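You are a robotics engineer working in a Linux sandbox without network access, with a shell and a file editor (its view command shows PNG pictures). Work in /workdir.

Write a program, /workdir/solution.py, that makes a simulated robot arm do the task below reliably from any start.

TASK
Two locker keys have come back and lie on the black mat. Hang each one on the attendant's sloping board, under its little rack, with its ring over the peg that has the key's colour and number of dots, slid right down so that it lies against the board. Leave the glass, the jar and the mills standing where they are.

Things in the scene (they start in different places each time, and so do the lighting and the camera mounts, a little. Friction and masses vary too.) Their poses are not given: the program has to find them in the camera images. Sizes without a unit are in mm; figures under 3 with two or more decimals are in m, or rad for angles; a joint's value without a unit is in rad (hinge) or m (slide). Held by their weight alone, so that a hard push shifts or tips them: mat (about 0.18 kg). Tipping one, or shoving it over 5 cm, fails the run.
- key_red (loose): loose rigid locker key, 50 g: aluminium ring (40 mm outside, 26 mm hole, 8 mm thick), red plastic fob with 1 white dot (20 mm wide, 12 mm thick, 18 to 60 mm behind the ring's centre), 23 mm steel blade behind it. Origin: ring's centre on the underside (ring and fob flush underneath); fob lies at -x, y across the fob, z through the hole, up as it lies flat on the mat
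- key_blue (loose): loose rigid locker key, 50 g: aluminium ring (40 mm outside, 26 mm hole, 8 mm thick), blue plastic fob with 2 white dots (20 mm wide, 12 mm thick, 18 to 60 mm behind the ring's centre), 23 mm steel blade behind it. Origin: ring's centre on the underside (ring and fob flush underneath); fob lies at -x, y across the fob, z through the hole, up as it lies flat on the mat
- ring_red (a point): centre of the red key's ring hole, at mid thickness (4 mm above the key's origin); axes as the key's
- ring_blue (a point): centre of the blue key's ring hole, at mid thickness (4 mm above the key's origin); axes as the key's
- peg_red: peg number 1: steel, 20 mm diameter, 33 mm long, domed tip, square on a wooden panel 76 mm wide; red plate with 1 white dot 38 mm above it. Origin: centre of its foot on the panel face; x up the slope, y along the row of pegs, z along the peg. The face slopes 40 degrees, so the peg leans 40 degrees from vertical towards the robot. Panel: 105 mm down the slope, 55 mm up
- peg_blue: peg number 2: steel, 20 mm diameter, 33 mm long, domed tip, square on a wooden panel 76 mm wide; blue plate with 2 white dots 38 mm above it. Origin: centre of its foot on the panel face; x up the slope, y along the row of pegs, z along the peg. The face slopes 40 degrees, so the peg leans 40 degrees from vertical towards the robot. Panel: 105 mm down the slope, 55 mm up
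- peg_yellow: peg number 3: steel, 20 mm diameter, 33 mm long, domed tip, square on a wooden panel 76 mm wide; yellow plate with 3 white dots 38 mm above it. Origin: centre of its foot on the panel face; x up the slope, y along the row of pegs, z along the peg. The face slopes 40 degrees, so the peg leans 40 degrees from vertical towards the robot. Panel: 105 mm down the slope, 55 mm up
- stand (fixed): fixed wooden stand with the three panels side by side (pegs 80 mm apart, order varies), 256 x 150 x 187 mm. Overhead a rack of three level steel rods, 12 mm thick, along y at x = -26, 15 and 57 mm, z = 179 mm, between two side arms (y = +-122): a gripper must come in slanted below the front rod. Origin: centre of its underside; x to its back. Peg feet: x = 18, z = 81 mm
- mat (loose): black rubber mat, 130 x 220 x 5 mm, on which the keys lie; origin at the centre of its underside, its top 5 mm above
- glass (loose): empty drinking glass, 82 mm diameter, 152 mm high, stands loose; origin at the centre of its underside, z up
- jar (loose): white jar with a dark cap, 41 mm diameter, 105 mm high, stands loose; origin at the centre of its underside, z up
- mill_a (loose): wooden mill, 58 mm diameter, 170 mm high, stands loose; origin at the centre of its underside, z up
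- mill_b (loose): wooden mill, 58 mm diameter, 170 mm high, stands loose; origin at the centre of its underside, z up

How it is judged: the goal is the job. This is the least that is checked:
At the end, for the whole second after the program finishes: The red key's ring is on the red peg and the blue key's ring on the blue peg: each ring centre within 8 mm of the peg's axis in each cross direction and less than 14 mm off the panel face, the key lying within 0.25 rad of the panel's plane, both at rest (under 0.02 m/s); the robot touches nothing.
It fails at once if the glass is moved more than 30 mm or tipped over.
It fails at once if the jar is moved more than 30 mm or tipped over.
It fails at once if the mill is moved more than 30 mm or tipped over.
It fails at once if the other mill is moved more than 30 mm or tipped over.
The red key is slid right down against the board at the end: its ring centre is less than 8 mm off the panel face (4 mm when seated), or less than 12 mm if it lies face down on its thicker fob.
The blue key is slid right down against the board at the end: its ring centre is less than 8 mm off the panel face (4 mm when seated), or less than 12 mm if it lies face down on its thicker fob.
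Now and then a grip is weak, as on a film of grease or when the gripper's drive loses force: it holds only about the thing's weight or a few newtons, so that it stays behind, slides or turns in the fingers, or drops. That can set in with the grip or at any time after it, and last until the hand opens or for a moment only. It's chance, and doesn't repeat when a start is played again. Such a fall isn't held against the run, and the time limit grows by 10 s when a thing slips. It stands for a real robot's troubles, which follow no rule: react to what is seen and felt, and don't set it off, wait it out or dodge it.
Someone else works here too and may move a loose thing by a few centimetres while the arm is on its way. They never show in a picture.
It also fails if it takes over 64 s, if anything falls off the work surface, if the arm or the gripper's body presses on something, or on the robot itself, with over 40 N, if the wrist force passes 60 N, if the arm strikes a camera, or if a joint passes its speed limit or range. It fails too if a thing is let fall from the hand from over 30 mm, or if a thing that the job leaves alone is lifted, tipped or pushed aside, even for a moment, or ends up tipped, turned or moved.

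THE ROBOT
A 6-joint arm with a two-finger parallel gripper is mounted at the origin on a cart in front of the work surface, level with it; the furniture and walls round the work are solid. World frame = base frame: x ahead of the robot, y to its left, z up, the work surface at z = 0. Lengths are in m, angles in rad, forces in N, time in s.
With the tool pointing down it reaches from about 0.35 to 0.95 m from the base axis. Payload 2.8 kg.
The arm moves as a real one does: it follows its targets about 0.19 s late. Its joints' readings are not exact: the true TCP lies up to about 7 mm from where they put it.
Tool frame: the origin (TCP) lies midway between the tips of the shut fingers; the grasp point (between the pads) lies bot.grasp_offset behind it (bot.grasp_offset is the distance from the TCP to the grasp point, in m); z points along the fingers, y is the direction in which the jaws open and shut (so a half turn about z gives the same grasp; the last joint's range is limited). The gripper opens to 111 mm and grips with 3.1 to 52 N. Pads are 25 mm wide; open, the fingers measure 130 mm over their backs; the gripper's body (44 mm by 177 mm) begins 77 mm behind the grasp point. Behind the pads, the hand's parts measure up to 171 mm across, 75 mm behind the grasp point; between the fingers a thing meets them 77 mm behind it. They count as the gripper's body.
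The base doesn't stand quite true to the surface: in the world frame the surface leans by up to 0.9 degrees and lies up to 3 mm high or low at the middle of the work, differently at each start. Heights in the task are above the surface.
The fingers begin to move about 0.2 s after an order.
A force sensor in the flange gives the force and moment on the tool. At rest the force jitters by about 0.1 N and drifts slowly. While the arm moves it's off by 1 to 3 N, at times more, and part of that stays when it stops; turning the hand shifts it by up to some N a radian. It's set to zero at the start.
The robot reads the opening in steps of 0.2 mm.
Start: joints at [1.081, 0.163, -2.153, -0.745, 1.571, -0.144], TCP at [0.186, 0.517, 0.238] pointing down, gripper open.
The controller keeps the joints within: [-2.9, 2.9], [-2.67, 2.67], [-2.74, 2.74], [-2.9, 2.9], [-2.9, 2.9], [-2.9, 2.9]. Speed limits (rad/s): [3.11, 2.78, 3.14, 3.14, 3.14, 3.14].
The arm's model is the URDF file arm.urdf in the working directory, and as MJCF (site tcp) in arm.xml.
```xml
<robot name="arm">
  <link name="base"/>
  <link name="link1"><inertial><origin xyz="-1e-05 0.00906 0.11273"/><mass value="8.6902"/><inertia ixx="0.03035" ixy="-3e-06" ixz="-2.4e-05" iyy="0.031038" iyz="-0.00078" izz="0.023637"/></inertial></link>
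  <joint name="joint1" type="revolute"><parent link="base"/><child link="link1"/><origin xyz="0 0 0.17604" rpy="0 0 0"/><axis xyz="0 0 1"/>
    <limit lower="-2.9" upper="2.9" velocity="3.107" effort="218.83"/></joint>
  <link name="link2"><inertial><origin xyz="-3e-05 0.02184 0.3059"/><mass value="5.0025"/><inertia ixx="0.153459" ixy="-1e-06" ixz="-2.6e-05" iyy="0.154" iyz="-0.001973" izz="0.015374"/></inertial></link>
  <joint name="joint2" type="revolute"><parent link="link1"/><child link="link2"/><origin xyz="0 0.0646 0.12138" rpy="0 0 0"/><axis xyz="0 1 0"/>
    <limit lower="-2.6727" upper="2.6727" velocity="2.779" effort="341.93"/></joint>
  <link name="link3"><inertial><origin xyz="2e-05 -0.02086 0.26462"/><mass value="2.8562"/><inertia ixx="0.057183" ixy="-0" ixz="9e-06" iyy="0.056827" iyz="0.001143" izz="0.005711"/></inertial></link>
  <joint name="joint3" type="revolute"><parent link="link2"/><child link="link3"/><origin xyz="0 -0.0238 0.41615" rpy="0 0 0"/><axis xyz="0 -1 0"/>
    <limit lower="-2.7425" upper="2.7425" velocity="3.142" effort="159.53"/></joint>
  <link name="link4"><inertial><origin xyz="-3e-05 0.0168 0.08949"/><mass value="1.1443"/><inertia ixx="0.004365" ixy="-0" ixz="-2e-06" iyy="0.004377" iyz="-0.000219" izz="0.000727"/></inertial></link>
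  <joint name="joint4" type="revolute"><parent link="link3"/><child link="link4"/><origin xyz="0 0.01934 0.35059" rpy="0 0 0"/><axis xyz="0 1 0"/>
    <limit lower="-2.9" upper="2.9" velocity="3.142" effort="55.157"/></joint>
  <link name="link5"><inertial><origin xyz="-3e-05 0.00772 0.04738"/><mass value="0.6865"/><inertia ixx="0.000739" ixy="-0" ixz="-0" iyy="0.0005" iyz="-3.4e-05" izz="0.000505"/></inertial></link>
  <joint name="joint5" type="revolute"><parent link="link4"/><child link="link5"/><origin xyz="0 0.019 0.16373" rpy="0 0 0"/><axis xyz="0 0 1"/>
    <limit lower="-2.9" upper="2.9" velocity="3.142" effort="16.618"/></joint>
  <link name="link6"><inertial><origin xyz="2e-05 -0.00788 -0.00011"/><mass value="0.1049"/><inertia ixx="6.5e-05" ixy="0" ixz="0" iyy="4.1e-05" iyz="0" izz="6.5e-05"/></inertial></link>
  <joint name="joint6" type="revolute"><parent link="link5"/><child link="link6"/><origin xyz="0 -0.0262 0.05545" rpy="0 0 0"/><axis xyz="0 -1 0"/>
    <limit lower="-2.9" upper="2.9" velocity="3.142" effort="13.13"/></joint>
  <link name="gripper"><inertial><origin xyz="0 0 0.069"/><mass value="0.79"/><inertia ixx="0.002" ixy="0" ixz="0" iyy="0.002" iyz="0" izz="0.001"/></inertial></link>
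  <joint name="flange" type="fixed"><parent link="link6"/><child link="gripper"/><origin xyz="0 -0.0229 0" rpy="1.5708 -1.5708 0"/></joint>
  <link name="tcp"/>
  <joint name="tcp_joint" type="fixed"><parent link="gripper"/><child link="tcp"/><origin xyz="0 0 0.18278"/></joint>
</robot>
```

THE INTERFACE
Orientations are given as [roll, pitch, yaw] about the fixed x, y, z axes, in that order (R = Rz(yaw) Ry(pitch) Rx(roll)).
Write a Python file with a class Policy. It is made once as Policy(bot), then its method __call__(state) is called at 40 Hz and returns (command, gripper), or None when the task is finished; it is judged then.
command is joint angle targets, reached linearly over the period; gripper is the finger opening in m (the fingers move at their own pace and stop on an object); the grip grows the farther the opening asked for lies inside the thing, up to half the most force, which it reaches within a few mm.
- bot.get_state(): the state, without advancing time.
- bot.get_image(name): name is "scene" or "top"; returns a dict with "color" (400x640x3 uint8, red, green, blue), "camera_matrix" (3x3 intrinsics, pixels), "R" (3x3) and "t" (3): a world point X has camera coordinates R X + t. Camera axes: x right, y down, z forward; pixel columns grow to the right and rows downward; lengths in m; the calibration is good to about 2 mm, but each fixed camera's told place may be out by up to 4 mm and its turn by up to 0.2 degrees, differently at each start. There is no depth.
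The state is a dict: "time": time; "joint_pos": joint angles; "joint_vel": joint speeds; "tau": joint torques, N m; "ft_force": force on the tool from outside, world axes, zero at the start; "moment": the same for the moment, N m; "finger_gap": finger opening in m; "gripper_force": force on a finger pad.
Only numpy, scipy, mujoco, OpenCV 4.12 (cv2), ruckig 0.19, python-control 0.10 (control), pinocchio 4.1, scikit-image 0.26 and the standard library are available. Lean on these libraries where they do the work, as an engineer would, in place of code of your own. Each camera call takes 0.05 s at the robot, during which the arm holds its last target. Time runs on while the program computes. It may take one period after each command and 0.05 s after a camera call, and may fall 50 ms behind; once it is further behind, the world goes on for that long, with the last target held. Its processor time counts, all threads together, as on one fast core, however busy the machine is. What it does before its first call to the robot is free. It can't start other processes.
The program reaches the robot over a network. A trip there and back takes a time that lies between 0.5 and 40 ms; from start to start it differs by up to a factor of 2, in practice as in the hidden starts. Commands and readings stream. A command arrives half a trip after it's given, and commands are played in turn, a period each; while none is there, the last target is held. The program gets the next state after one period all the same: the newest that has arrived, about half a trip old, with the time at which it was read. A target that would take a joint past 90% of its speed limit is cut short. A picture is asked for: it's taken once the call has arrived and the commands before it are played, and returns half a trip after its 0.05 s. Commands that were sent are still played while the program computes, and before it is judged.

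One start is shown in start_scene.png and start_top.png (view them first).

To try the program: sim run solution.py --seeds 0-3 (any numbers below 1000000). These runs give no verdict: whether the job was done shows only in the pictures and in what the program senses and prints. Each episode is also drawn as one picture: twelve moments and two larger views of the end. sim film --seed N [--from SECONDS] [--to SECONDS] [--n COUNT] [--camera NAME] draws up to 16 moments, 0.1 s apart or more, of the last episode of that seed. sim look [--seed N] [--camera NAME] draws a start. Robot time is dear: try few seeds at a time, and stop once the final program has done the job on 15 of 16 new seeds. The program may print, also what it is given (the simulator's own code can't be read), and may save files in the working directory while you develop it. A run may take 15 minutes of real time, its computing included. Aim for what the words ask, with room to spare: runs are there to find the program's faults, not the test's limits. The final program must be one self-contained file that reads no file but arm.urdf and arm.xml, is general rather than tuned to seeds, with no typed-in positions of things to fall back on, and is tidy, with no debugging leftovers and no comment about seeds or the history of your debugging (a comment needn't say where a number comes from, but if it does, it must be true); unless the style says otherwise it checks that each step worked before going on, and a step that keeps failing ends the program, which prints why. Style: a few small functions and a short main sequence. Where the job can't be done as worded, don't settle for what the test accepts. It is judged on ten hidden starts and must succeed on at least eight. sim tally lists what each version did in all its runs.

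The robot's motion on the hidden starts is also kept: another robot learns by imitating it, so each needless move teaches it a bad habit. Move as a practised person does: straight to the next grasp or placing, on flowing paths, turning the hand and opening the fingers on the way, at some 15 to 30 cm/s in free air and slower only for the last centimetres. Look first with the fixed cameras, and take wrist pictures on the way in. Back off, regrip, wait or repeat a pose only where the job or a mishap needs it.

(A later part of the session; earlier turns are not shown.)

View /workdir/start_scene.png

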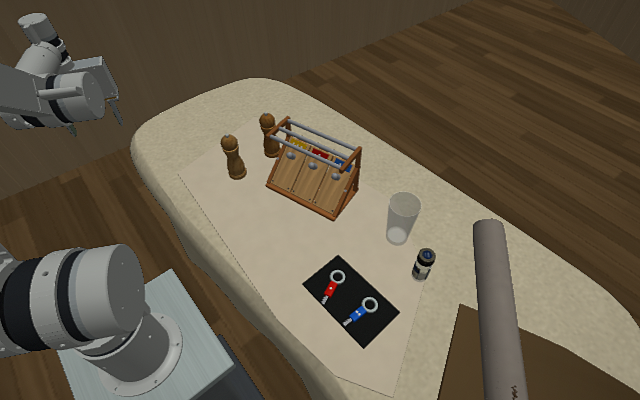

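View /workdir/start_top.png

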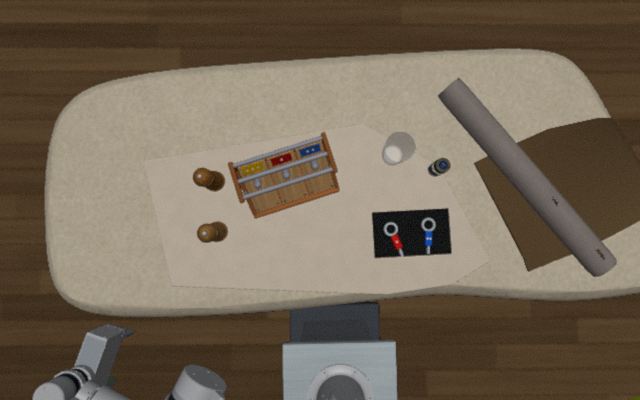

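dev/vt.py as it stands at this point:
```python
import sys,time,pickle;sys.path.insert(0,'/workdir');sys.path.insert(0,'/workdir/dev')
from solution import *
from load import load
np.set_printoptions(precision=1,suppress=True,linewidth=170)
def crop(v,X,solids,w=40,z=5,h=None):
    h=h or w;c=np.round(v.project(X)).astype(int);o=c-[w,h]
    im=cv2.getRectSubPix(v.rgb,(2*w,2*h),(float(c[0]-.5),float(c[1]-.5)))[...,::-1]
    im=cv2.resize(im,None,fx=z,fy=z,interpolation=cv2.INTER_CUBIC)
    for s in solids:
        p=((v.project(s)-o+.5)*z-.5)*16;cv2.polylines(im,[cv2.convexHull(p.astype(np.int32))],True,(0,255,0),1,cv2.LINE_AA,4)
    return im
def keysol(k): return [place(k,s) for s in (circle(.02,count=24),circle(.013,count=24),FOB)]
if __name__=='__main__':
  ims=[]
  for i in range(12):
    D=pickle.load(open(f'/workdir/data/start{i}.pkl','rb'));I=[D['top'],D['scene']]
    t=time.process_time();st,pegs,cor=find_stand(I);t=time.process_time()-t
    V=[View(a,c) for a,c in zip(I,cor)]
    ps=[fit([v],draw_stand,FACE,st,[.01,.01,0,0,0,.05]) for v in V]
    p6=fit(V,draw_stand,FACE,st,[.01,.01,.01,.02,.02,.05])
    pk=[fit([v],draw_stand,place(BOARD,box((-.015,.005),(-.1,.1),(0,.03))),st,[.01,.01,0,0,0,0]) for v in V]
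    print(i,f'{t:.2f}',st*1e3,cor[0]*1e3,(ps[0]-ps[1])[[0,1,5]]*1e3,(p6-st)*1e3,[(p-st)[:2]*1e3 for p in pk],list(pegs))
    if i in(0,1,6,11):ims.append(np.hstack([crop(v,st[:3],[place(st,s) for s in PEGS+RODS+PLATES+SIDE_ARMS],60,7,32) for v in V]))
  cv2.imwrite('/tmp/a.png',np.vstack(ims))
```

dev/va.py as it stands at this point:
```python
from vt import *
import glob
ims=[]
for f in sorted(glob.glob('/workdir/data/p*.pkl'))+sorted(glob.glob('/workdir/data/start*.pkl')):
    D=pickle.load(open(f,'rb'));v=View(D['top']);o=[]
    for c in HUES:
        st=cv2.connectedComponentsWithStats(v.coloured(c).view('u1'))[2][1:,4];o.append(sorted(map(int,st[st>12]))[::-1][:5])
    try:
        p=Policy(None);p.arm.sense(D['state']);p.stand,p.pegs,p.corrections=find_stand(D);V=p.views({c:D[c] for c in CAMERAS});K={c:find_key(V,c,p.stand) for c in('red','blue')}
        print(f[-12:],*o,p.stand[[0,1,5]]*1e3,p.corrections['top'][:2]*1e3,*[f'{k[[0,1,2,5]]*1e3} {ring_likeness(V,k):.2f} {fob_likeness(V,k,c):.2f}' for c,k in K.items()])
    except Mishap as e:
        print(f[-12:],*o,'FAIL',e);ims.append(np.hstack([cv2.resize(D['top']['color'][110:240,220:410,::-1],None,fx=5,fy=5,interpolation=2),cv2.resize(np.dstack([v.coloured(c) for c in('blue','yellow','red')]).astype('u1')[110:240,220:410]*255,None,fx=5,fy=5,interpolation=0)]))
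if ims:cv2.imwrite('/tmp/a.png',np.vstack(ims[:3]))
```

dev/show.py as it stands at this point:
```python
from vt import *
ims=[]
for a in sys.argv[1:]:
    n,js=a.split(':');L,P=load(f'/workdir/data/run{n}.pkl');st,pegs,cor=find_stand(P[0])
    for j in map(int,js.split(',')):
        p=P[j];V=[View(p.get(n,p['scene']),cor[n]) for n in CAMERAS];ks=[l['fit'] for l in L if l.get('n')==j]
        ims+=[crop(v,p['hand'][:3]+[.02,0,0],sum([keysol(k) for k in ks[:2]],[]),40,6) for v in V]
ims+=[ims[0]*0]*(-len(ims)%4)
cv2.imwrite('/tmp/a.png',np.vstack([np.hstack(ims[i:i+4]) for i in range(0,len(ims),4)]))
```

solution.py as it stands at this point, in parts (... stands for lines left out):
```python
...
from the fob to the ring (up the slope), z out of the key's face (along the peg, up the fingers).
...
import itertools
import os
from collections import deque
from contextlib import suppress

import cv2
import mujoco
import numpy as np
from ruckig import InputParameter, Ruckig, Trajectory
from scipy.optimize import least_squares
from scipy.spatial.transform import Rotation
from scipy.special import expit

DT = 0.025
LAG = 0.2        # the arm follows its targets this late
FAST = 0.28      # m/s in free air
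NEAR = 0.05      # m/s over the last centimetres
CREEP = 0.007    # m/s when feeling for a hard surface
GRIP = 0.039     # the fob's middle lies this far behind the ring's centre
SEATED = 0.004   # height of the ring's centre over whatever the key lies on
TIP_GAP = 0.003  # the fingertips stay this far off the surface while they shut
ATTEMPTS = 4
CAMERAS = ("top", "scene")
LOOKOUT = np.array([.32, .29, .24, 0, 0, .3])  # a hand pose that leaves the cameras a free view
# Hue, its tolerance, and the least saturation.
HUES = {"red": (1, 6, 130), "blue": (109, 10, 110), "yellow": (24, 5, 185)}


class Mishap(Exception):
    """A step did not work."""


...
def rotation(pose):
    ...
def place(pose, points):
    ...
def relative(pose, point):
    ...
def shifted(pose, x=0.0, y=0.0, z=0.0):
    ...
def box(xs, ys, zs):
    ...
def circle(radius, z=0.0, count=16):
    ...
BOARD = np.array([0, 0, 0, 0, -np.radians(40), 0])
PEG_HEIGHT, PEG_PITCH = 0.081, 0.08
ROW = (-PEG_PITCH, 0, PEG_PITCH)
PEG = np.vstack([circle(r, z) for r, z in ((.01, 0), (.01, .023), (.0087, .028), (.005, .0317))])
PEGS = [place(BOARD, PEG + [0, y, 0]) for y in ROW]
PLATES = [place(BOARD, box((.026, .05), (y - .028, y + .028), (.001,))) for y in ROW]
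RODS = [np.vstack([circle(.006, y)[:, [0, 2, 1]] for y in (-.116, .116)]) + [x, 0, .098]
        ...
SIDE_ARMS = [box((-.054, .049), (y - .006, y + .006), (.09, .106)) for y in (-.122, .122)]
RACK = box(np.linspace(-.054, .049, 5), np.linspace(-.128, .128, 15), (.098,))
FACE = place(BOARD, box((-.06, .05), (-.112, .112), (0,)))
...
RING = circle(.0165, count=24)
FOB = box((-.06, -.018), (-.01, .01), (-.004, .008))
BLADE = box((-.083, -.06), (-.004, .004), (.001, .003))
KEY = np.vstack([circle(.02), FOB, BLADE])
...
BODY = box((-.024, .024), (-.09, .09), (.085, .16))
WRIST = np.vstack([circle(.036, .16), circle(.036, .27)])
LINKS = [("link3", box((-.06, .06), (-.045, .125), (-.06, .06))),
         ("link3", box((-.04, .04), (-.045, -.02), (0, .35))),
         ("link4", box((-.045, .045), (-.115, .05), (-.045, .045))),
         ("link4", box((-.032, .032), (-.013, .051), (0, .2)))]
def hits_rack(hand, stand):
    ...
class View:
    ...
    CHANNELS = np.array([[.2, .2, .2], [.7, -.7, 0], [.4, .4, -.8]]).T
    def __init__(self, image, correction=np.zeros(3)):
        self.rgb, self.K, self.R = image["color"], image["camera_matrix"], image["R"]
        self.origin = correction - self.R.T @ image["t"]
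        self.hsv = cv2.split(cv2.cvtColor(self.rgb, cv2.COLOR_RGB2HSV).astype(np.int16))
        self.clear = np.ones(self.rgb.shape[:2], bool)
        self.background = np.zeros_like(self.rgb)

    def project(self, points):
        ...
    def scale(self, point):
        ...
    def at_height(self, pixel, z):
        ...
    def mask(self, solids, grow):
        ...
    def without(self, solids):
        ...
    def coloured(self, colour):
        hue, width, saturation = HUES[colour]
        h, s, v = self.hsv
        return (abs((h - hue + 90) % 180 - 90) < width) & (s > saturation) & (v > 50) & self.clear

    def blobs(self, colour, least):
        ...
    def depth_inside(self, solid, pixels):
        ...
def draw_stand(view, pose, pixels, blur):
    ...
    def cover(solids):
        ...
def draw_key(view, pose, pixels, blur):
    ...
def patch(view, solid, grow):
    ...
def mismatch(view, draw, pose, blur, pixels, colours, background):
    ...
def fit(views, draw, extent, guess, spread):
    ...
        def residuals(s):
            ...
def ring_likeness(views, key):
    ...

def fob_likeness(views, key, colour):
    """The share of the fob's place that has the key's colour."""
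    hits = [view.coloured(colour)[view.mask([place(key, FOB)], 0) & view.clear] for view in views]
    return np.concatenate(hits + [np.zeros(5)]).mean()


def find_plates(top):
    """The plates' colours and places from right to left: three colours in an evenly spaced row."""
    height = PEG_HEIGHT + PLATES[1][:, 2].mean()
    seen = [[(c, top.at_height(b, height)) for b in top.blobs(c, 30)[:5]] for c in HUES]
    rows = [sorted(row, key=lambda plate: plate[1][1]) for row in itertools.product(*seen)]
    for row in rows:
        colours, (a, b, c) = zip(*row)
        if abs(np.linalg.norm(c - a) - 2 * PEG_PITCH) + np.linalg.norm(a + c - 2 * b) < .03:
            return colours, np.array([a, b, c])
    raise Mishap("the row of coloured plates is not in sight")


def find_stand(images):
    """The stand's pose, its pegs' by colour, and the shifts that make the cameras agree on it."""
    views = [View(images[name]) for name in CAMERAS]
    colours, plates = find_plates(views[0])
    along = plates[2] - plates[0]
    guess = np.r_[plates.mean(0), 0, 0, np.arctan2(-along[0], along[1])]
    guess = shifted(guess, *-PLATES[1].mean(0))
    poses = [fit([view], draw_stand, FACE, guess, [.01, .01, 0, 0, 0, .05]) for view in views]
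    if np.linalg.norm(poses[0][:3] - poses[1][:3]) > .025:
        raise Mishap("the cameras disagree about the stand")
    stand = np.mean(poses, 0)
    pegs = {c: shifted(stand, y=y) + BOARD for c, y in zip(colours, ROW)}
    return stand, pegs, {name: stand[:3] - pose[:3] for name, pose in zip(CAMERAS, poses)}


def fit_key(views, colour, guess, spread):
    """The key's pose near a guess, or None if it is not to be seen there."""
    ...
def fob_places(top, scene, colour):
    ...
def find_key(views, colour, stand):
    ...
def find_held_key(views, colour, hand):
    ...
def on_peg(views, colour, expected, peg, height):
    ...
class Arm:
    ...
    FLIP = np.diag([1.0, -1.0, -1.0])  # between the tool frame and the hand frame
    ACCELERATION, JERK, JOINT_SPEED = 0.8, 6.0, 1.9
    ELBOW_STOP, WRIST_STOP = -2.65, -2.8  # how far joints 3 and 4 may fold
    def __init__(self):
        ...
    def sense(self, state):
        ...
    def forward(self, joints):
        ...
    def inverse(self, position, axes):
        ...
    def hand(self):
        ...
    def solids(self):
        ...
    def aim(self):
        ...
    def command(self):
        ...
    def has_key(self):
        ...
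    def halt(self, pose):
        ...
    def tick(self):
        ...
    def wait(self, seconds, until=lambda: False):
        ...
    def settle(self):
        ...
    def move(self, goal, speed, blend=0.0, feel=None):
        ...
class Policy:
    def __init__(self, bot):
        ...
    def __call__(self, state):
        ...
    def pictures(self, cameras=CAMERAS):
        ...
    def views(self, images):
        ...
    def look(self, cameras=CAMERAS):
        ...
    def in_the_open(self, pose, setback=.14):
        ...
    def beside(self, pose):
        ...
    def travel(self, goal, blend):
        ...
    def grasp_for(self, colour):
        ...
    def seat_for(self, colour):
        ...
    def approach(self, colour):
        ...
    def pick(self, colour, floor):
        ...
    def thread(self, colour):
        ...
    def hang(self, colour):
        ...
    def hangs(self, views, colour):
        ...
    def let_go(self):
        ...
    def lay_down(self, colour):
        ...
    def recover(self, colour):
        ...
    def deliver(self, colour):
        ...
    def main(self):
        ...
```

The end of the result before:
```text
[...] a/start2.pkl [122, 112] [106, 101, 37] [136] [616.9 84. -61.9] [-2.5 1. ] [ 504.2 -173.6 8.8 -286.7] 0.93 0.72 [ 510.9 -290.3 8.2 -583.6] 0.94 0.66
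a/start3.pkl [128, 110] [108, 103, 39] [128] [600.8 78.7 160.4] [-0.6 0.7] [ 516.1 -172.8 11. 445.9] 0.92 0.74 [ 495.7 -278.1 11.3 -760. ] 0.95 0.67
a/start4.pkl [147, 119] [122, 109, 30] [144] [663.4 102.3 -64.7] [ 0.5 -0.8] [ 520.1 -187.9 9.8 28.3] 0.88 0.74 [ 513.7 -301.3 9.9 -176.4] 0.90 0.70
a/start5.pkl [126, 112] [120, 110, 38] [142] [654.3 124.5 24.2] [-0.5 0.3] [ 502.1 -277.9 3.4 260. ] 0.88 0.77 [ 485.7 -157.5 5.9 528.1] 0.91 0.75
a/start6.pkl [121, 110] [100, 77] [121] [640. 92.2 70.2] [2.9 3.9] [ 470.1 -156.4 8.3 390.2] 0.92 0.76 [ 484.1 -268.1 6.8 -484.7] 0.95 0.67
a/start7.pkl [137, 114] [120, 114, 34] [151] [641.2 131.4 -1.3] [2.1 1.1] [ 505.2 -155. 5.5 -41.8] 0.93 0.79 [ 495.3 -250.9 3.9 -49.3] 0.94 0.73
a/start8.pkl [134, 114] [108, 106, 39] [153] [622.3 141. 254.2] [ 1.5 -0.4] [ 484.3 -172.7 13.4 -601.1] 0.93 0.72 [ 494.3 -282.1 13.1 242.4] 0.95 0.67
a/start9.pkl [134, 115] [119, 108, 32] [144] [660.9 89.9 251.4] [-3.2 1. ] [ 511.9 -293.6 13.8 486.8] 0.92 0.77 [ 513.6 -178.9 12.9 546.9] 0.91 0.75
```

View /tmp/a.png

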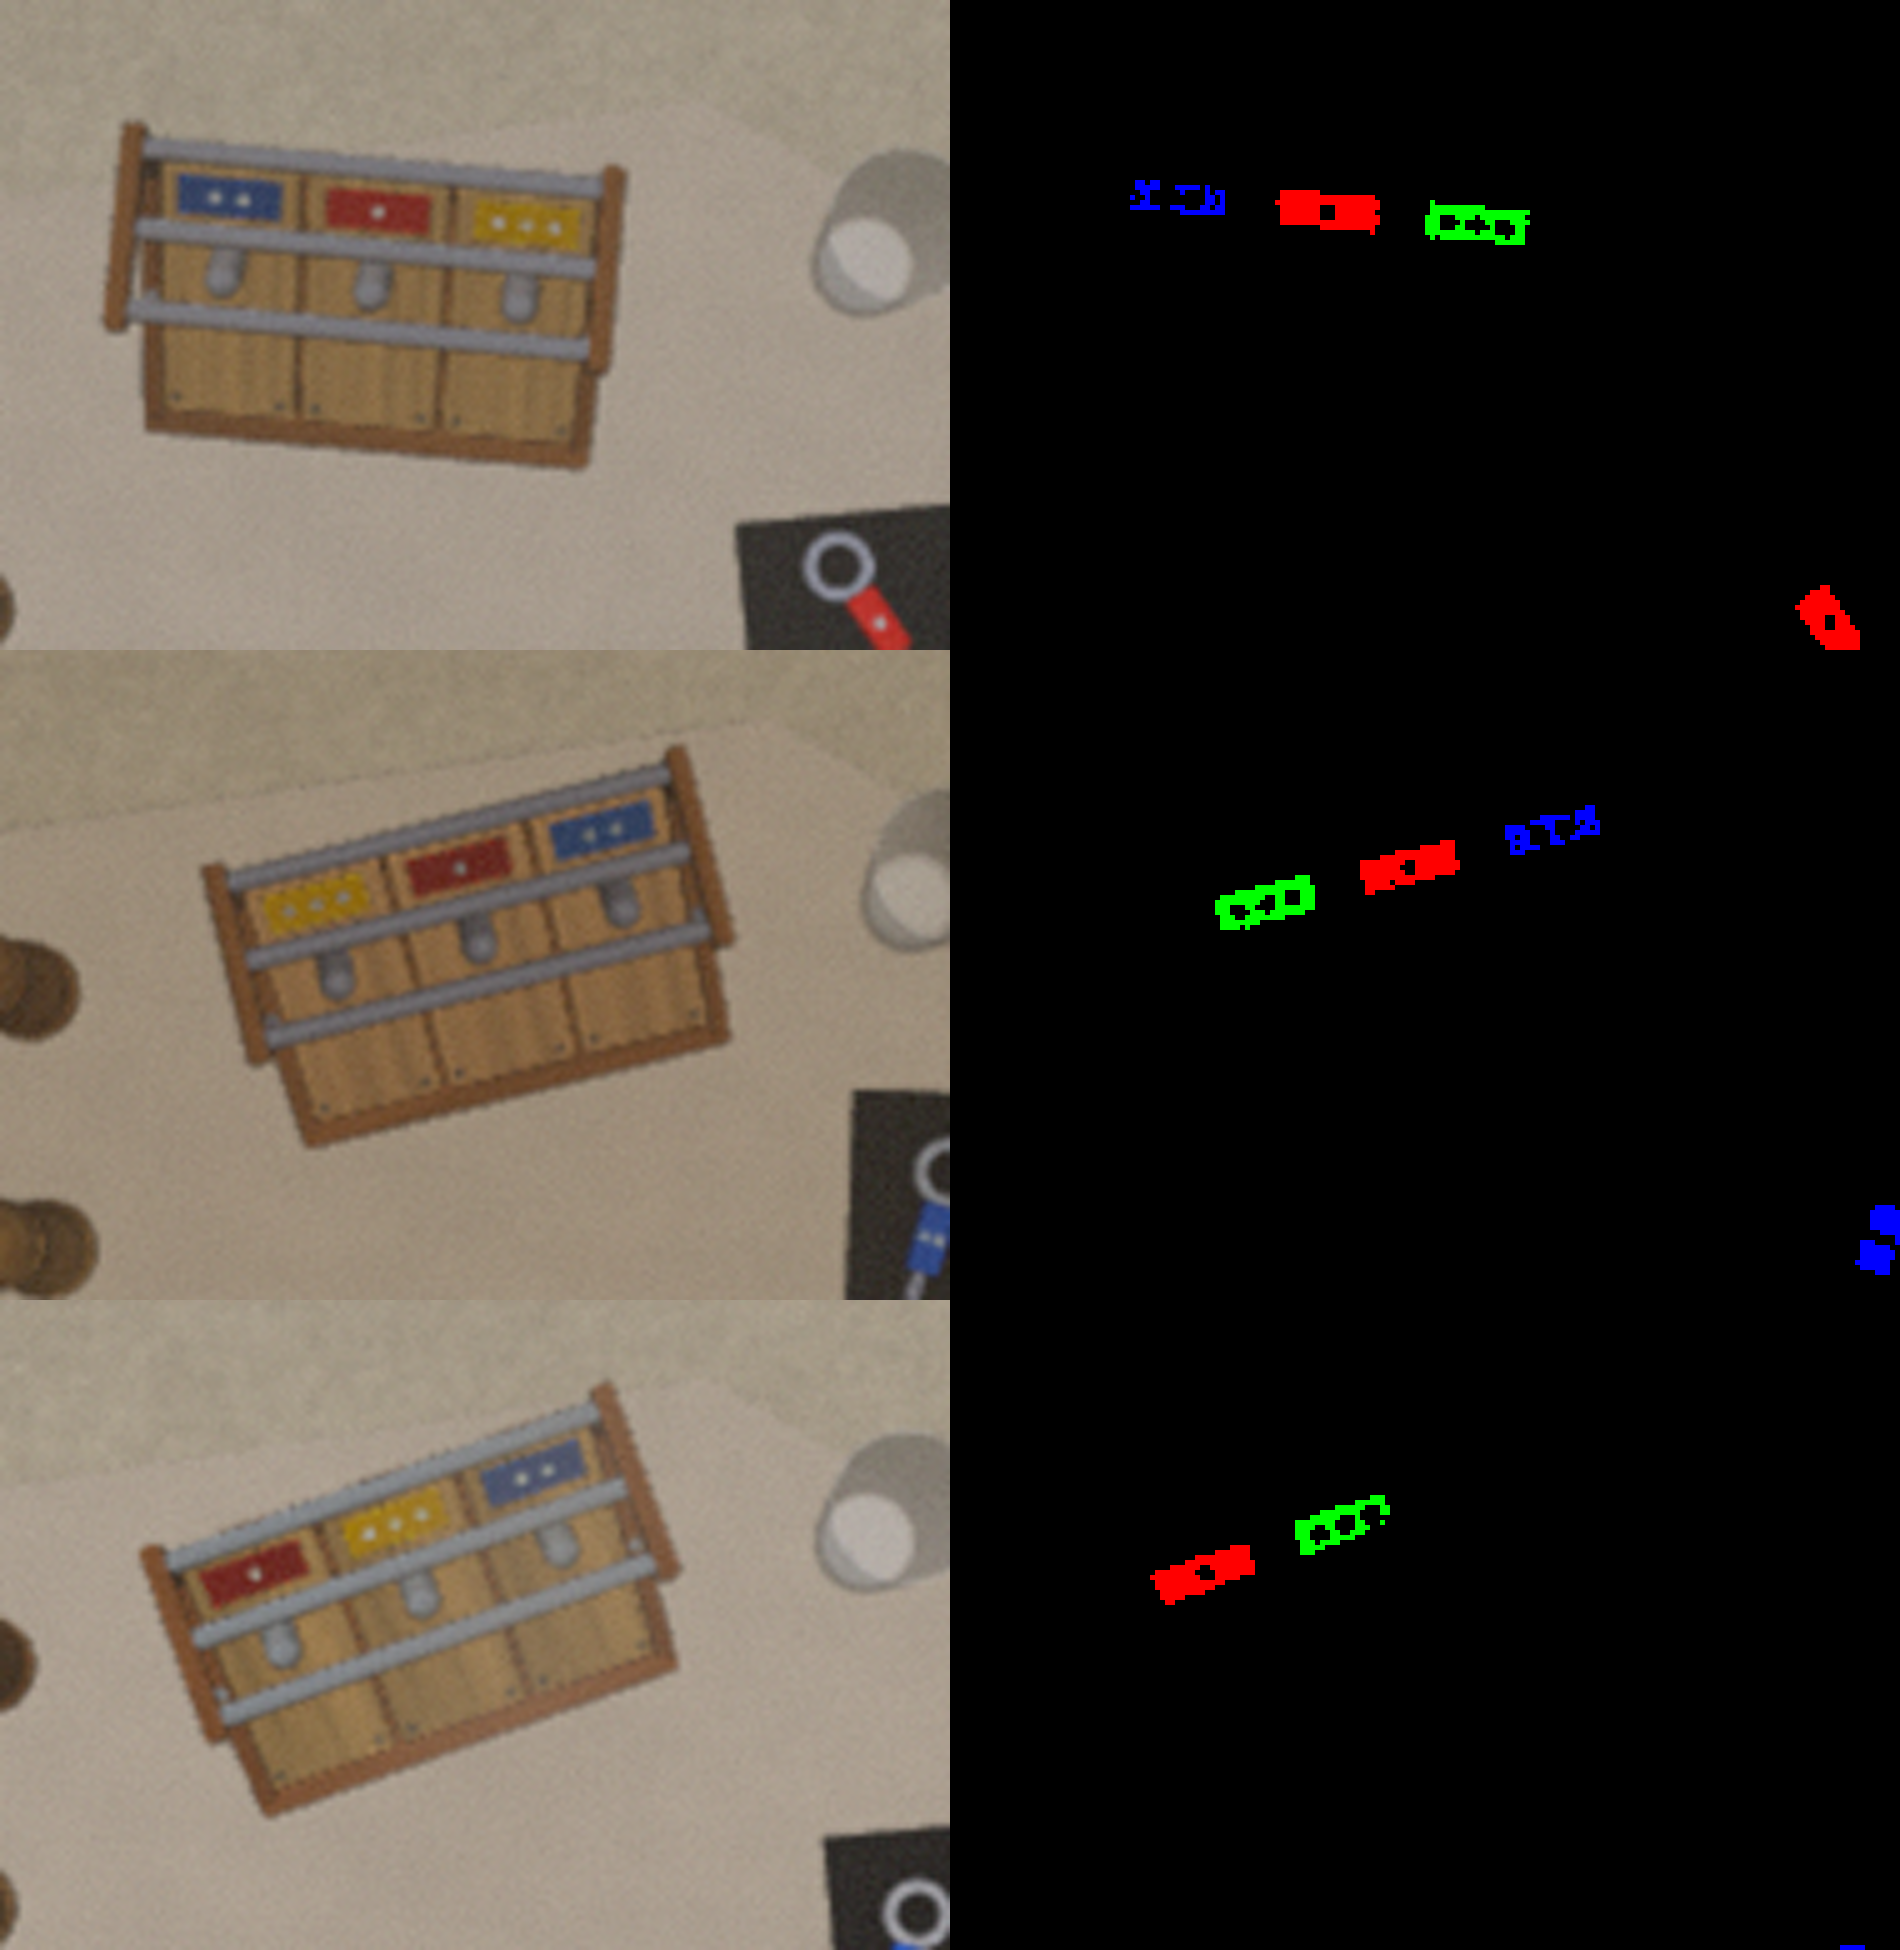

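```bash
cd /workdir; python - <<'E'
s=open('/workdir/solution.py').read()
def rep(a,b):
    global s
    assert a in s,a
    s=s.replace(a,b)
rep('''# Hue, its tolerance, and the least saturation.
HUES = {"red": (1, 6, 130), "blue": (109, 10, 110), "yellow": (24, 5, 185)}''','''# Hue, its tolerance, and the least chroma (which, unlike saturation, glare leaves alone).
HUES = {"red": (1, 6, 45), "blue": (110, 12, 28), "yellow": (24, 4, 90)}''')
rep('''        hue, width, saturation = HUES[colour]
        h, s, v = self.hsv
        return (abs((h - hue + 90) % 180 - 90) < width) & (s > saturation) & (v > 50) & self.clear''','''        hue, width, chroma = HUES[colour]
        return (abs((self.hue - hue + 90) % 180 - 90) < width) & (self.chroma > chroma) & self.clear''')
rep('''        self.hsv = cv2.split(cv2.cvtColor(self.rgb, cv2.COLOR_RGB2HSV).astype(np.int16))
''','''        hue, saturation, value = cv2.split(cv2.cvtColor(self.rgb, cv2.COLOR_RGB2HSV))
        self.hue, self.chroma = hue.astype(np.int16), cv2.multiply(saturation, value, scale=1 / 255)
''')
open('/workdir/solution.py','w').write(s)
E
cd dev; python va.py | sed 's/  */ /g' | cut -c1-190; cat > hue.py <<'E'
from vt import *
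import glob,collections
T=collections.defaultdict(list)
for f in sorted(glob.glob('/workdir/data/p*.pkl'))+sorted(glob.glob('/workdir/data/start*.pkl')):
    D=pickle.load(open(f,'rb'));p=Policy(None);p.arm.sense(D['state'])
    try:p.stand,p.pegs,p.corrections=find_stand(D)
    except Mishap:continue
    V=p.views({c:D[c] for c in CAMERAS});K={c:find_key(V,c,p.stand) for c in('red','blue')}
    for n,v in zip(CAMERAS,V):
        R={'fob '+c:place(k,box((-.056,-.022),(-.006,.006),(.008,))) for c,k in K.items()}
        if n=='top':R|={'plate '+c:place(g,box((.03,.046),(-.024,.024),(0,))) for c,g in p.pegs.items()}
        R['wood']=place(p.stand,place(BOARD,box((-.095,-.075),(-.11,.11),(0,))));R['rail']=place(p.stand,box((-.09,-.086),(-.11,.11),(-.07,)));R['cloth']=place(p.stand,box((-.25,-.15),(-.11,.11),(-.08,)));R['rod']=place(p.stand,box((-.045,-.043),(-.11,.11),(.098,)))
        for k,s in R.items():
            m=v.mask([s],0);T[n+' '+k].append([np.median((v.hue[m]+30)%180-30),np.median(v.chroma[m])])
for k,a in sorted(T.items()):a=np.array(a);print(k,'hue',np.percentile(a[:,0],[0,50,100]),'chroma',np.percentile(a[:,1],[0,50,100]))
E
python hue.py
```

```text
02704226.pkl [135, 109] [117, 114] [119] [659.2 102.7 -83. ] [2.4 3.1] [ 500.4 -160.7 12.1 599.6] 0.89 0.77 [ 506.3 -265.7 11.3 -60. ] 0.94 0.76
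98641702.pkl [129, 114] [134, 116, 35] [143] [621.3 96.5 208.3] [-3.4 -1.4] [ 497.9 -150.8 15.8 -747.6] 0.94 0.77 [ 485.8 -266. 16. -241.9] 0.94 0.75
31929320.pkl [127, 117] [135, 119, 34] [149] [667.6 106. 162.1] [ 2.3 -1.4] [ 465.2 -193.7 6.3 -185.1] 0.92 0.74 [ 484. -291. 5. 94.1] 0.94 0.77
53179019.pkl [136, 114] [134, 128, 44] [170] [654.9 91.5 4.5] [ 4.1 -2.8] [ 472.2 -272.7 9.5 -268.6] 0.93 0.75 [ 460.8 -154.9 9.6 -636. ] 0.94 0.80
07753823.pkl [134, 120] [138, 128, 40] [167] [643.7 113. -22.2] [2.4 3.3] [ 491.2 -172.7 5.8 -4.4] 0.88 0.82 [ 481.3 -285. 4.6 115.5] 0.94 0.82
52658778.pkl [126, 113] [133, 121, 33] [150] [637.9 120.2 -2.4] [-0.9 0.9] [ 485.1 -288. 8.5 -117.4] 0.91 0.74 [ 479.7 -173.9 9. -38.2] 0.92 0.78
16831614.pkl [136, 113] [131, 114, 30] [129] [661.3 79.4 -12.8] [1.5 1.5] [ 480.4 -167.2 6.2 284. ] 0.91 0.75 [ 488.9 -278.7 5.1 -243.6] 0.93 0.75
48532996.pkl [128, 116] [132, 120, 38] [151] [617. 100.4 157.4] [ 3.6 -0.3] [ 473.8 -178.8 11.9 -134.7] 0.90 0.76 [ 475.7 -295.2 11.6 -727.2] 0.94 0.76
06001743.pkl [137, 103] [115, 110] [117] [654.9 90.8 43.1] [-0.3 -1.8] [ 498.3 -305.6 8.4 348.6] 0.90 0.73 [ 479.9 -198.7 8.6 21.7] 0.96 0.72
73350900.pkl [126, 110] [124, 121, 38] [136] [627.1 90.1 187. ] [-0.7 -0.1] [ 517.5 -154.6 10.4 -524.1] 0.90 0.72 [ 518.2 -266.4 10.1 578.3] 0.91 0.76
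28092331.pkl [137, 115] [137, 125, 38] [150] [647.8 116.9 180.3] [-1.6 6.5] [ 500. -249.2 12.3 -306.9] 0.92 0.73 [ 481.2 -151.6 11.3 644.8] 0.90 0.83
56308780.pkl [128, 109] [126, 119, 40] [141] [668. 117.1 141.8] [3.5 1.3] [ 496.3 -200.2 5.7 421.3] 0.92 0.72 [ 483.9 -308.3 3.9 89.3] 0.93 0.73
69643637.pkl [134, 108] [117, 111] [81] [617.7 104.8 -95.5] [0.6 3.1] [ 474.8 -210.7 10.5 296.9] 0.88 0.73 [ 472.8 -309.8 10.6 363.4] 0.91 0.78
00572140.pkl [138, 112] [131, 120] [78] [641.2 118.5 74.8] [ 1.6 -2.9] [ 473.4 -257.1 10.3 615.4] 0.91 0.76 [ 492.2 -156.1 10.2 -153. ] 0.93 0.76
18868567.pkl [134, 114] [121, 114] [117] [601.7 95.1 305.2] [1.3 0.5] [ 474.6 -278.6 7.9 369.2] 0.92 0.75 [ 490.1 -156.9 8.6 -290.5] 0.94 0.73
49728209.pkl [122, 104] [112, 97] [105] [636.8 88.4 256.3] [-0.9 0.3] [ 497.2 -288.6 8.7 -489.2] 0.92 0.71 [ 504.9 -183.4 8.7 -287.6] 0.94 0.67
50526683.pkl [141, 117] [121, 119, 44] [143] [665.6 70.4 281.8] [ 3. -1.1] [ 463. -262.2 13.5 -176.6] 0.91 0.74 [ 455.9 -152.4 13.8 121.9] 0.92 0.80
06858187.pkl [128, 117] [125, 120, 36] [158] [664.7 125.2 172.9] [ 1.5 -1.1] [ 480.7 -289.1 9.2 -165.3] 0.89 0.76 [ 486.3 -178.4 9.6 271.5] 0.90 0.82
93873538.pkl [139, 117] [133, 128, 43] [142] [666.1 113.2 190.3] [0.8 0.8] [ 510.1 -196.6 14.3 -467.6] 0.92 0.75 [ 492.6 -304.5 15.1 17. ] 0.93 0.77
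52433855.pkl [129, 111] [115, 19] [116] FAIL the row of coloured plates is not in sight
05858911.pkl [131, 97] [132, 115] [147] [659.9 128.8 198.3] [-1. 0.2] [ 508. -304.6 12.3 -609.2] 0.93 0.70 [ 494.1 -196.8 12. -504.9] 0.93 0.77
72887432.pkl [132, 108] [101, 80] [124] [661.3 79.4 309.5] [2.1 0.4] [ 475.5 -166. 4.8 -291.4] 0.93 0.74 [ 487.4 -280.4 2.8 238.8] 0.94 0.74
27910535.pkl [139, 108] [120, 111] [137] [626. 121. 290.6] [2.6 0.8] [ 509.2 -169.9 11.3 349.1] 0.92 0.71 [ 514.7 -281.4 10.4 -258.2] 0.93 0.76
39230669.pkl [128, 106] [129, 102] [134] [632.1 86. 200.4] [ 4.5 -2. ] [ 475. -295.1 11.3 770.9] 0.93 0.74 [ 477.1 -184.9 10.8 -256.9] 0.94 0.71
54392836.pkl [131, 116] [126, 116, 38] [150] [660.9 94.1 37.4] [ 1. -4.1] [ 486.5 -181.9 8.8 -331.9] 0.91 0.78 [ 511.8 -287.2 9.9 280.3] 0.91 0.75
76359544.pkl [127, 110] [118, 117] [152] [635.4 81. -49.1] [-0.1 1.2] [ 516.3 -173. 11.1 -107.9] 0.91 0.71 [ 524.1 -291.3 9.6 313.2] 0.91 0.78
53118583.pkl [126, 116] [133, 124, 39] [153] [641.2 95.2 3.1] [ 0.6 -2.6] [ 493.6 -142. 14.5 279.6] 0.92 0.76 [ 503.2 -258.3 16.7 -525.8] 0.95 0.78
49884455.pkl [136, 107] [127, 119] [127] [651.7 122.7 270.6] [-0.1 3.4] [ 530.6 -197.3 8.8 547. ] 0.90 0.75 [ 509.6 -299.6 7.5 -569.5] 0.94 0.78
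07401372.pkl [135, 106] [120, 108] [133] [629.5 96.7 60.8] [ 1.7 -0.8] [ 480.9 -172. 11.3 -675. ] 0.92 0.73 [ 479.5 -278.9 10.3 -672.8] 0.93 0.74
08699577.pkl [137, 107] [121, 105] [107] [644.7 96.3 23.9] [-0.8 0.5] [ 498.8 -273.8 9.5 393.6] 0.91 0.73 [ 488.4 -161.6 10.1 179.3] 0.94 0.70
68233590.pkl [138, 109] [125, 111] [131] [663.1 134.6 33. ] [ 2. -1.2] [ 476. -189.5 7.9 -416.8] 0.93 0.71 [ 474.3 -295.9 6.9 234.3] 0.94 0.70
a/start0.pkl [141, 115] [131, 119, 38] [150] [645.9 80.9 -99.3] [-0.3 1.3] [ 488.2 -290.3 4.7 60.5] 0.89 0.73 [ 492.1 -184.6 6.5 162.3] 0.94 0.72
a/start1.pkl [125, 117] [132, 122, 42] [158] [634.1 144.3 325. ] [ 1.8 -2.4] [ 479.7 -180.1 11.8 267.4] 0.90 0.76 [ 476.1 -301.2 11.6 616.4] 0.92 0.79
/start10.pkl [132, 110] [124, 110, 41] [139] [669.1 78.6 -36.7] [1.9 1.6] [ 474.7 -254.7 6.4 -179.6] 0.92 0.73 [ 467.3 -138.7 8.2 318.5] 0.91 0.72
/start11.pkl [131, 116] [127, 125, 35] [131] [600.3 97.1 -90.1] [-0.4 -0.9] [ 506.9 -174.7 12.5 66. ] 0.91 0.73 [ 493. -278.5 13.3 -582.2] 0.92 0.77
a/start2.pkl [125, 113] [119, 115, 41] [128] [616.9 84. -62. ] [-2.5 1. ] [ 504.2 -173.6 8.7 -286.3] 0.93 0.73 [ 510.9 -290.3 8.2 -584.1] 0.94 0.74
a/start3.pkl [132, 115] [123, 117, 43] [125] [600.8 78.7 160.3] [-0.6 0.7] [ 516.1 -172.8 11.1 446.1] 0.92 0.75 [ 495.8 -278.1 11.3 -760.6] 0.95 0.74
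a/start4.pkl [151, 118] [140, 125, 33] [150] [663.4 102.3 -64.7] [ 0.5 -0.8] [ 520.1 -187.9 9.8 29. ] 0.88 0.73 [ 513.7 -301.3 9.9 -176.2] 0.90 0.76
a/start5.pkl [130, 114] [141, 126, 39] [151] [654.3 124.5 24.3] [-0.5 0.3] [ 502.1 -277.9 3.4 261.8] 0.88 0.80 [ 485.7 -157.5 5.9 528.4] 0.91 0.81
a/start6.pkl [122, 111] [109, 108] [131] [639.9 92.2 70.1] [2.9 3.9] [ 470.1 -156.4 8.4 389.7] 0.92 0.75 [ 484. -268.1 6.9 -484.7] 0.95 0.69
a/start7.pkl [139, 119] [138, 120, 37] [156] [641.2 131.4 -1.3] [2.1 1.1] [ 505.2 -155. 5.5 -41.3] 0.93 0.79 [ 495.3 -250.9 3.7 -47. ] 0.94 0.75
a/start8.pkl [135, 115] [119, 118, 41] [135] [622.3 141. 254.2] [ 1.5 -0.4] [ 484.3 -172.8 13.4 -602.1] 0.93 0.73 [ 494.3 -282.1 13.1 243.1] 0.95 0.73
a/start9.pkl [137, 113] [132, 124, 38] [142] [660.9 89.9 251.4] [-3.2 1. ] [ 511.9 -293.6 13.8 486.7] 0.91 0.76 [ 513.5 -178.9 12.9 546.7] 0.91 0.82
scene cloth hue [18. 20. 25.] chroma [16. 32. 45.]
scene fob blue hue [107. 108. 111.] chroma [ 81.5 122.  150. ]
scene fob red hue [0. 2. 3.] chroma [101.  150.5 197. ]
scene rail hue [13. 15. 16.] chroma [51.  74.2 99. ]
scene rod hue [-15.   85.5 125. ] chroma [ 2.  5. 15.]
scene wood hue [16. 18. 20.] chroma [53. 67. 91.]
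top cloth hue [15. 16. 22.] chroma [12. 29. 45.]
top fob blue hue [108. 109. 112.] chroma [ 78.  120.  151.5]
top fob red hue [1. 1. 3.] chroma [ 95.5 142.  182. ]
top plate blue hue [107.  108.5 113. ] chroma [30.5 70.  88. ]
top plate red hue [1. 2. 4.] chroma [ 60.  95. 128.]
top plate yellow hue [21. 22. 24.] chroma [ 92.  143.5 177. ]
top rail hue [12. 14. 15.] chroma [51.  74.5 90. ]
top rod hue [-10. 113. 140.] chroma [ 2.  6. 17.]
top wood hue [15. 17. 19.] chroma [47.  66.5 85. ]
```

```bash
cd /workdir; python - <<'E'
s=open('/workdir/solution.py').read()
def rep(a,b):
    global s
    assert a in s,a
    s=s.replace(a,b)
rep('''"red": (1, 6, 45), "blue": (110, 12, 28), "yellow": (24, 4, 90)}''','''"red": (1, 7, 38), "blue": (110, 12, 38)}''')
a=s.index("def find_plates");b=s.index("def find_stand")
s=s[:a]+'''def find_plates(top):
    """A rough pose of the middle plate, and the plates' colours from right to left.

    Every row through a red patch is tried; the best has one yellow and one blue neighbour.
    """
    yellowness = cv2.GaussianBlur(top.rgb @ np.array([.5, .5, -1]), (0, 0), 2)
    orders = list(itertools.permutations(("red", "blue", "yellow")))
    best, found = 100, None
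    for blob in top.blobs("red", 30)[:3]:
        red = top.at_height(blob, PEG_HEIGHT + PLATES[1][:, 2].mean())
        for yaw, order in itertools.product(np.arange(-.7, .7, .025), orders):
            along = PEG_PITCH * np.array([-np.sin(yaw), np.cos(yaw), 0])
            row = red + np.outer(np.arange(3) - order.index("red"), along)
            pixels = top.project(row)[:, ::-1].T
            seen = dict(zip(order, map_coordinates(yellowness, pixels, order=1)))
            score = max(0, seen["yellow"] - 45) * max(0, 30 - seen["blue"])
            if score > best:
                best, found = score, (np.r_[row[1], 0, 0, yaw], order)
    if found is None:
        raise Mishap("the row of coloured plates is not in sight")
    return found


'''+s[b:]
rep('''    colours, plates = find_plates(views[0])
    along = plates[2] - plates[0]
    guess = np.r_[plates.mean(0), 0, 0, np.arctan2(-along[0], along[1])]
    guess = shifted(guess, *-PLATES[1].mean(0))''','''    plate, colours = find_plates(views[0])
    guess = shifted(plate, *-PLATES[1].mean(0))''')
rep("from scipy.optimize","from scipy.ndimage import map_coordinates\nfrom scipy.optimize")
open('/workdir/solution.py','w').write(s)
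E
cd dev; cat > stress.py <<'E'
from vt import *
import glob
from multiprocessing import Pool
def see(D):
    p=Policy(None);p.arm.sense(D['state']);p.stand,p.pegs,p.corrections=find_stand(D);V=p.views({c:D[c] for c in CAMERAS})
    return p,{c:find_key(V,c,p.stand) for c in('red','blue')}
def one(f):
    D=pickle.load(open(f,'rb'));p,K=see(D);g,_=find_plates(View(D['top']));o=f"{f[-10:]} {''.join(c[0] for c in p.pegs)} {p.stand[[0,1,5]]*1e3} yawguess {(g[5]-p.stand[5])*1e3:.0f}"
    for gain,add in(((.7,.7,.7),0),((.75,.75,.75),45),((1.12,1,.85),0),((.88,1,1.12),0),((1.3,1.3,1.3),0)):
        E=dict(D,**{n:dict(D[n],color=np.clip(D[n]['color']*gain+add,0,255).astype('u1')) for n in CAMERAS})
        try:q,L=see(E);o+=f" | {max(abs(q.pegs[c]-p.pegs[c])[:3].max() for c in K)*1e3:.1f} {max(abs(L[c]-K[c])[:3].max() for c in K)*1e3:.1f}"
        except Mishap as e:o+=' | FAIL '+str(e)
    return o,crop(View(D['top'],p.corrections['top']),p.stand[:3],[place(p.stand,s) for s in PEGS],60,2,35)
with Pool(4) as P:R=P.map(one,sorted(glob.glob('/workdir/data/p*.pkl'))+sorted(glob.glob('/workdir/data/start*.pkl')))
ims=[]
for o,im in R:print(o);ims.append(cv2.putText(im.copy(),o.split()[1][::-1],(90,130),0,.7,(0,0,0),2))
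ims+=[ims[0]*0]*(-len(ims)%7);cv2.imwrite('/tmp/a.png',np.vstack([np.hstack(ims[i:i+7]) for i in range(0,len(ims),7)]))
E
OMP_NUM_THREADS=1 python stress.py
```

View /tmp/a.png

```text
704226.pkl yrb [659.2 102.7 -83. ] yawguess 8 | 0.0 0.0 | 0.0 0.1 | 0.2 0.2 | 0.2 0.3 | 0.0 0.0
641702.pkl yrb [621.3  96.5 208.3] yawguess 17 | 0.0 0.1 | 0.0 0.1 | 0.1 0.5 | 0.1 0.5 | 0.0 0.3
929320.pkl byr [667.6 106.  162.1] yawguess 13 | 0.0 0.1 | 0.0 0.1 | 0.2 0.2 | 0.2 0.3 | 0.0 0.1
179019.pkl ryb [654.9  91.5   4.5] yawguess -4 | 0.0 0.1 | 0.0 0.1 | 0.1 0.3 | 0.1 0.3 | 0.0 0.0
753823.pkl yrb [643.7 113.  -22.2] yawguess -3 | 0.1 0.1 | 0.0 0.0 | 0.1 0.2 | 0.0 0.3 | 0.0 0.1
658778.pkl byr [637.9 120.2  -2.6] yawguess 3 | 0.0 0.1 | 0.0 0.1 | 0.1 0.3 | 0.1 0.3 | 0.0 0.0
831614.pkl byr [661.3  79.4 -12.9] yawguess 13 | 0.0 0.1 | 0.0 0.1 | 0.2 0.1 | 0.1 0.1 | 0.0 0.0
532996.pkl byr [617.  100.4 157.4] yawguess -7 | 0.0 0.0 | 0.0 0.0 | 0.2 0.4 | 0.2 0.4 | 0.0 0.1
001743.pkl ybr [654.9  90.8  43.1] yawguess 7 | 0.0 0.1 | 0.0 0.0 | 0.2 0.5 | 0.2 0.6 | 0.0 0.1
350900.pkl byr [627.1  90.1 187. ] yawguess 13 | 0.0 0.1 | 0.0 0.1 | 0.2 0.7 | 0.2 0.5 | 0.0 0.1
092331.pkl rby [647.8 116.9 180.3] yawguess -5 | 0.0 0.1 | 0.0 0.1 | 0.1 0.3 | 0.1 0.6 | 0.0 0.1
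308780.pkl rby [668.  117.1 141.7] yawguess -17 | 0.0 0.1 | 0.0 0.1 | 0.1 0.3 | 0.1 0.5 | 0.0 0.0
643637.pkl ybr [617.7 104.8 -95.5] yawguess 20 | 0.0 0.0 | 0.0 0.1 | 0.2 0.7 | 0.2 0.5 | 0.0 0.1
572140.pkl ryb [641.2 118.5  74.8] yawguess 0 | 0.0 0.1 | 0.0 0.0 | 0.2 0.4 | 0.2 0.4 | 0.0 0.1
868567.pkl byr [601.7  95.1 305.2] yawguess -5 | 0.0 0.1 | 0.0 0.1 | 0.1 0.3 | 0.1 0.2 | 0.0 0.1
728209.pkl bry [636.8  88.4 256.3] yawguess -6 | 0.0 0.1 | 0.0 0.1 | 0.1 0.4 | 0.1 0.5 | 0.0 0.1
526683.pkl rby [665.6  70.4 281.8] yawguess -7 | 0.0 0.1 | 0.0 0.0 | 0.2 0.2 | 0.2 0.3 | 0.0 0.1
858187.pkl byr [664.7 125.2 172.9] yawguess 2 | 0.0 0.0 | 0.0 0.0 | 0.2 0.3 | 0.2 0.4 | 0.0 0.1
873538.pkl ryb [666.1 113.2 190.3] yawguess -15 | 0.0 0.1 | 0.0 0.1 | 0.2 0.1 | 0.2 0.2 | 0.0 0.1
433855.pkl byr [641.8  88.6 344.2] yawguess 6 | 0.0 0.2 | 0.0 0.2 | 0.2 0.2 | 0.2 0.5 | 0.0 0.1
858911.pkl bry [659.9 128.8 198.3] yawguess -23 | 0.0 0.2 | 0.0 0.1 | 0.1 0.3 | 0.1 0.4 | 0.0 0.1
887432.pkl bry [661.3  79.4 309.5] yawguess -9 | 0.0 0.2 | 0.0 0.1 | 0.1 0.1 | 0.1 0.3 | 0.0 0.1
910535.pkl byr [626.  121.  290.7] yawguess 9 | 0.0 0.1 | 0.0 0.0 | 0.1 0.2 | 0.2 0.4 | 0.0 0.0
230669.pkl ryb [632.2  86.  200.4] yawguess -0 | 0.0 0.1 | 0.0 0.1 | 0.1 0.3 | 0.1 0.2 | 0.0 0.0
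392836.pkl ybr [660.9  94.1  37.4] yawguess 13 | 0.0 0.0 | 0.0 0.0 | 0.1 0.4 | 0.2 0.5 | 0.0 0.1
359544.pkl rby [635.4  81.  -49.1] yawguess -1 | 0.0 0.2 | 0.0 0.1 | 0.2 0.4 | 0.2 0.3 | 0.0 0.1
118583.pkl yrb [641.2  95.1   3.1] yawguess -3 | 0.0 0.1 | 0.0 0.1 | 0.1 0.2 | 0.1 0.3 | 0.0 0.1
884455.pkl rby [651.7 122.7 270.6] yawguess 4 | 0.0 0.1 | 0.0 0.0 | 0.1 0.4 | 0.1 0.5 | 0.0 0.1
401372.pkl ryb [629.5  96.7  60.8] yawguess -11 | 0.0 0.0 | 0.0 0.0 | 0.2 0.5 | 0.2 0.5 | 0.0 0.1
699577.pkl ybr [644.7  96.3  23.9] yawguess 1 | 0.0 0.1 | 0.0 0.1 | 0.2 0.5 | 0.2 0.5 | 0.0 0.1
233590.pkl ryb [663.1 134.6  33. ] yawguess -8 | 0.0 0.2 | 0.0 0.1 | 0.1 0.3 | 0.1 0.2 | 0.0 0.1
start0.pkl yrb [645.9  80.9 -99.3] yawguess -1 | 0.0 0.0 | 0.0 0.0 | 0.1 0.2 | 0.1 0.4 | 0.0 0.2
start1.pkl byr [634.1 144.3 325. ] yawguess 0 | 0.0 0.1 | 0.0 0.1 | 0.1 0.6 | 0.2 0.4 | 0.0 0.0
tart10.pkl bry [669.1  78.6 -36.8] yawguess -13 | 0.0 0.1 | 0.0 0.1 | 0.1 0.3 | 0.1 0.3 | 0.0 0.1
tart11.pkl ryb [600.3  97.2 -90.1] yawguess -10 | 0.0 0.1 | 0.0 0.2 | 0.3 0.1 | 0.2 0.1 | 0.0 0.1
start2.pkl bry [616.9  84.  -62.1] yawguess -13 | 0.0 0.1 | 0.0 0.1 | 0.1 0.1 | 0.1 0.1 | 0.0 0.1
start3.pkl rby [600.8  78.8 160.4] yawguess -10 | 0.0 0.1 | 0.0 0.1 | 0.1 0.3 | 0.1 0.5 | 0.0 0.1
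start4.pkl byr [663.4 102.3 -64.7] yawguess 15 | 0.0 0.1 | 0.0 0.1 | 0.2 0.3 | 0.1 0.4 | 0.0 0.1
start5.pkl yrb [654.3 124.5  24.3] yawguess 1 | 0.0 0.1 | 0.0 0.1 | 0.2 0.8 | 0.2 0.6 | 0.0 0.1
start6.pkl bry [639.9  92.2  70. ] yawguess -20 | 0.0 0.1 | 0.0 0.1 | 0.2 0.3 | 0.2 0.4 | 0.0 0.0
start7.pkl rby [641.2 131.4  -1.3] yawguess 1 | 0.0 0.2 | 0.0 0.2 | 0.1 0.4 | 0.1 0.4 | 0.0 0.1
start8.pkl bry [622.3 141.  254.2] yawguess -4 | 0.0 0.0 | 0.0 0.1 | 0.1 0.7 | 0.1 0.7 | 0.0 0.1
start9.pkl ybr [660.9  89.9 251.4] yawguess -1 | 0.0 0.0 | 0.0 0.1 | 0.1 0.1 | 0.2 0.4 | 0.0 0.2
```

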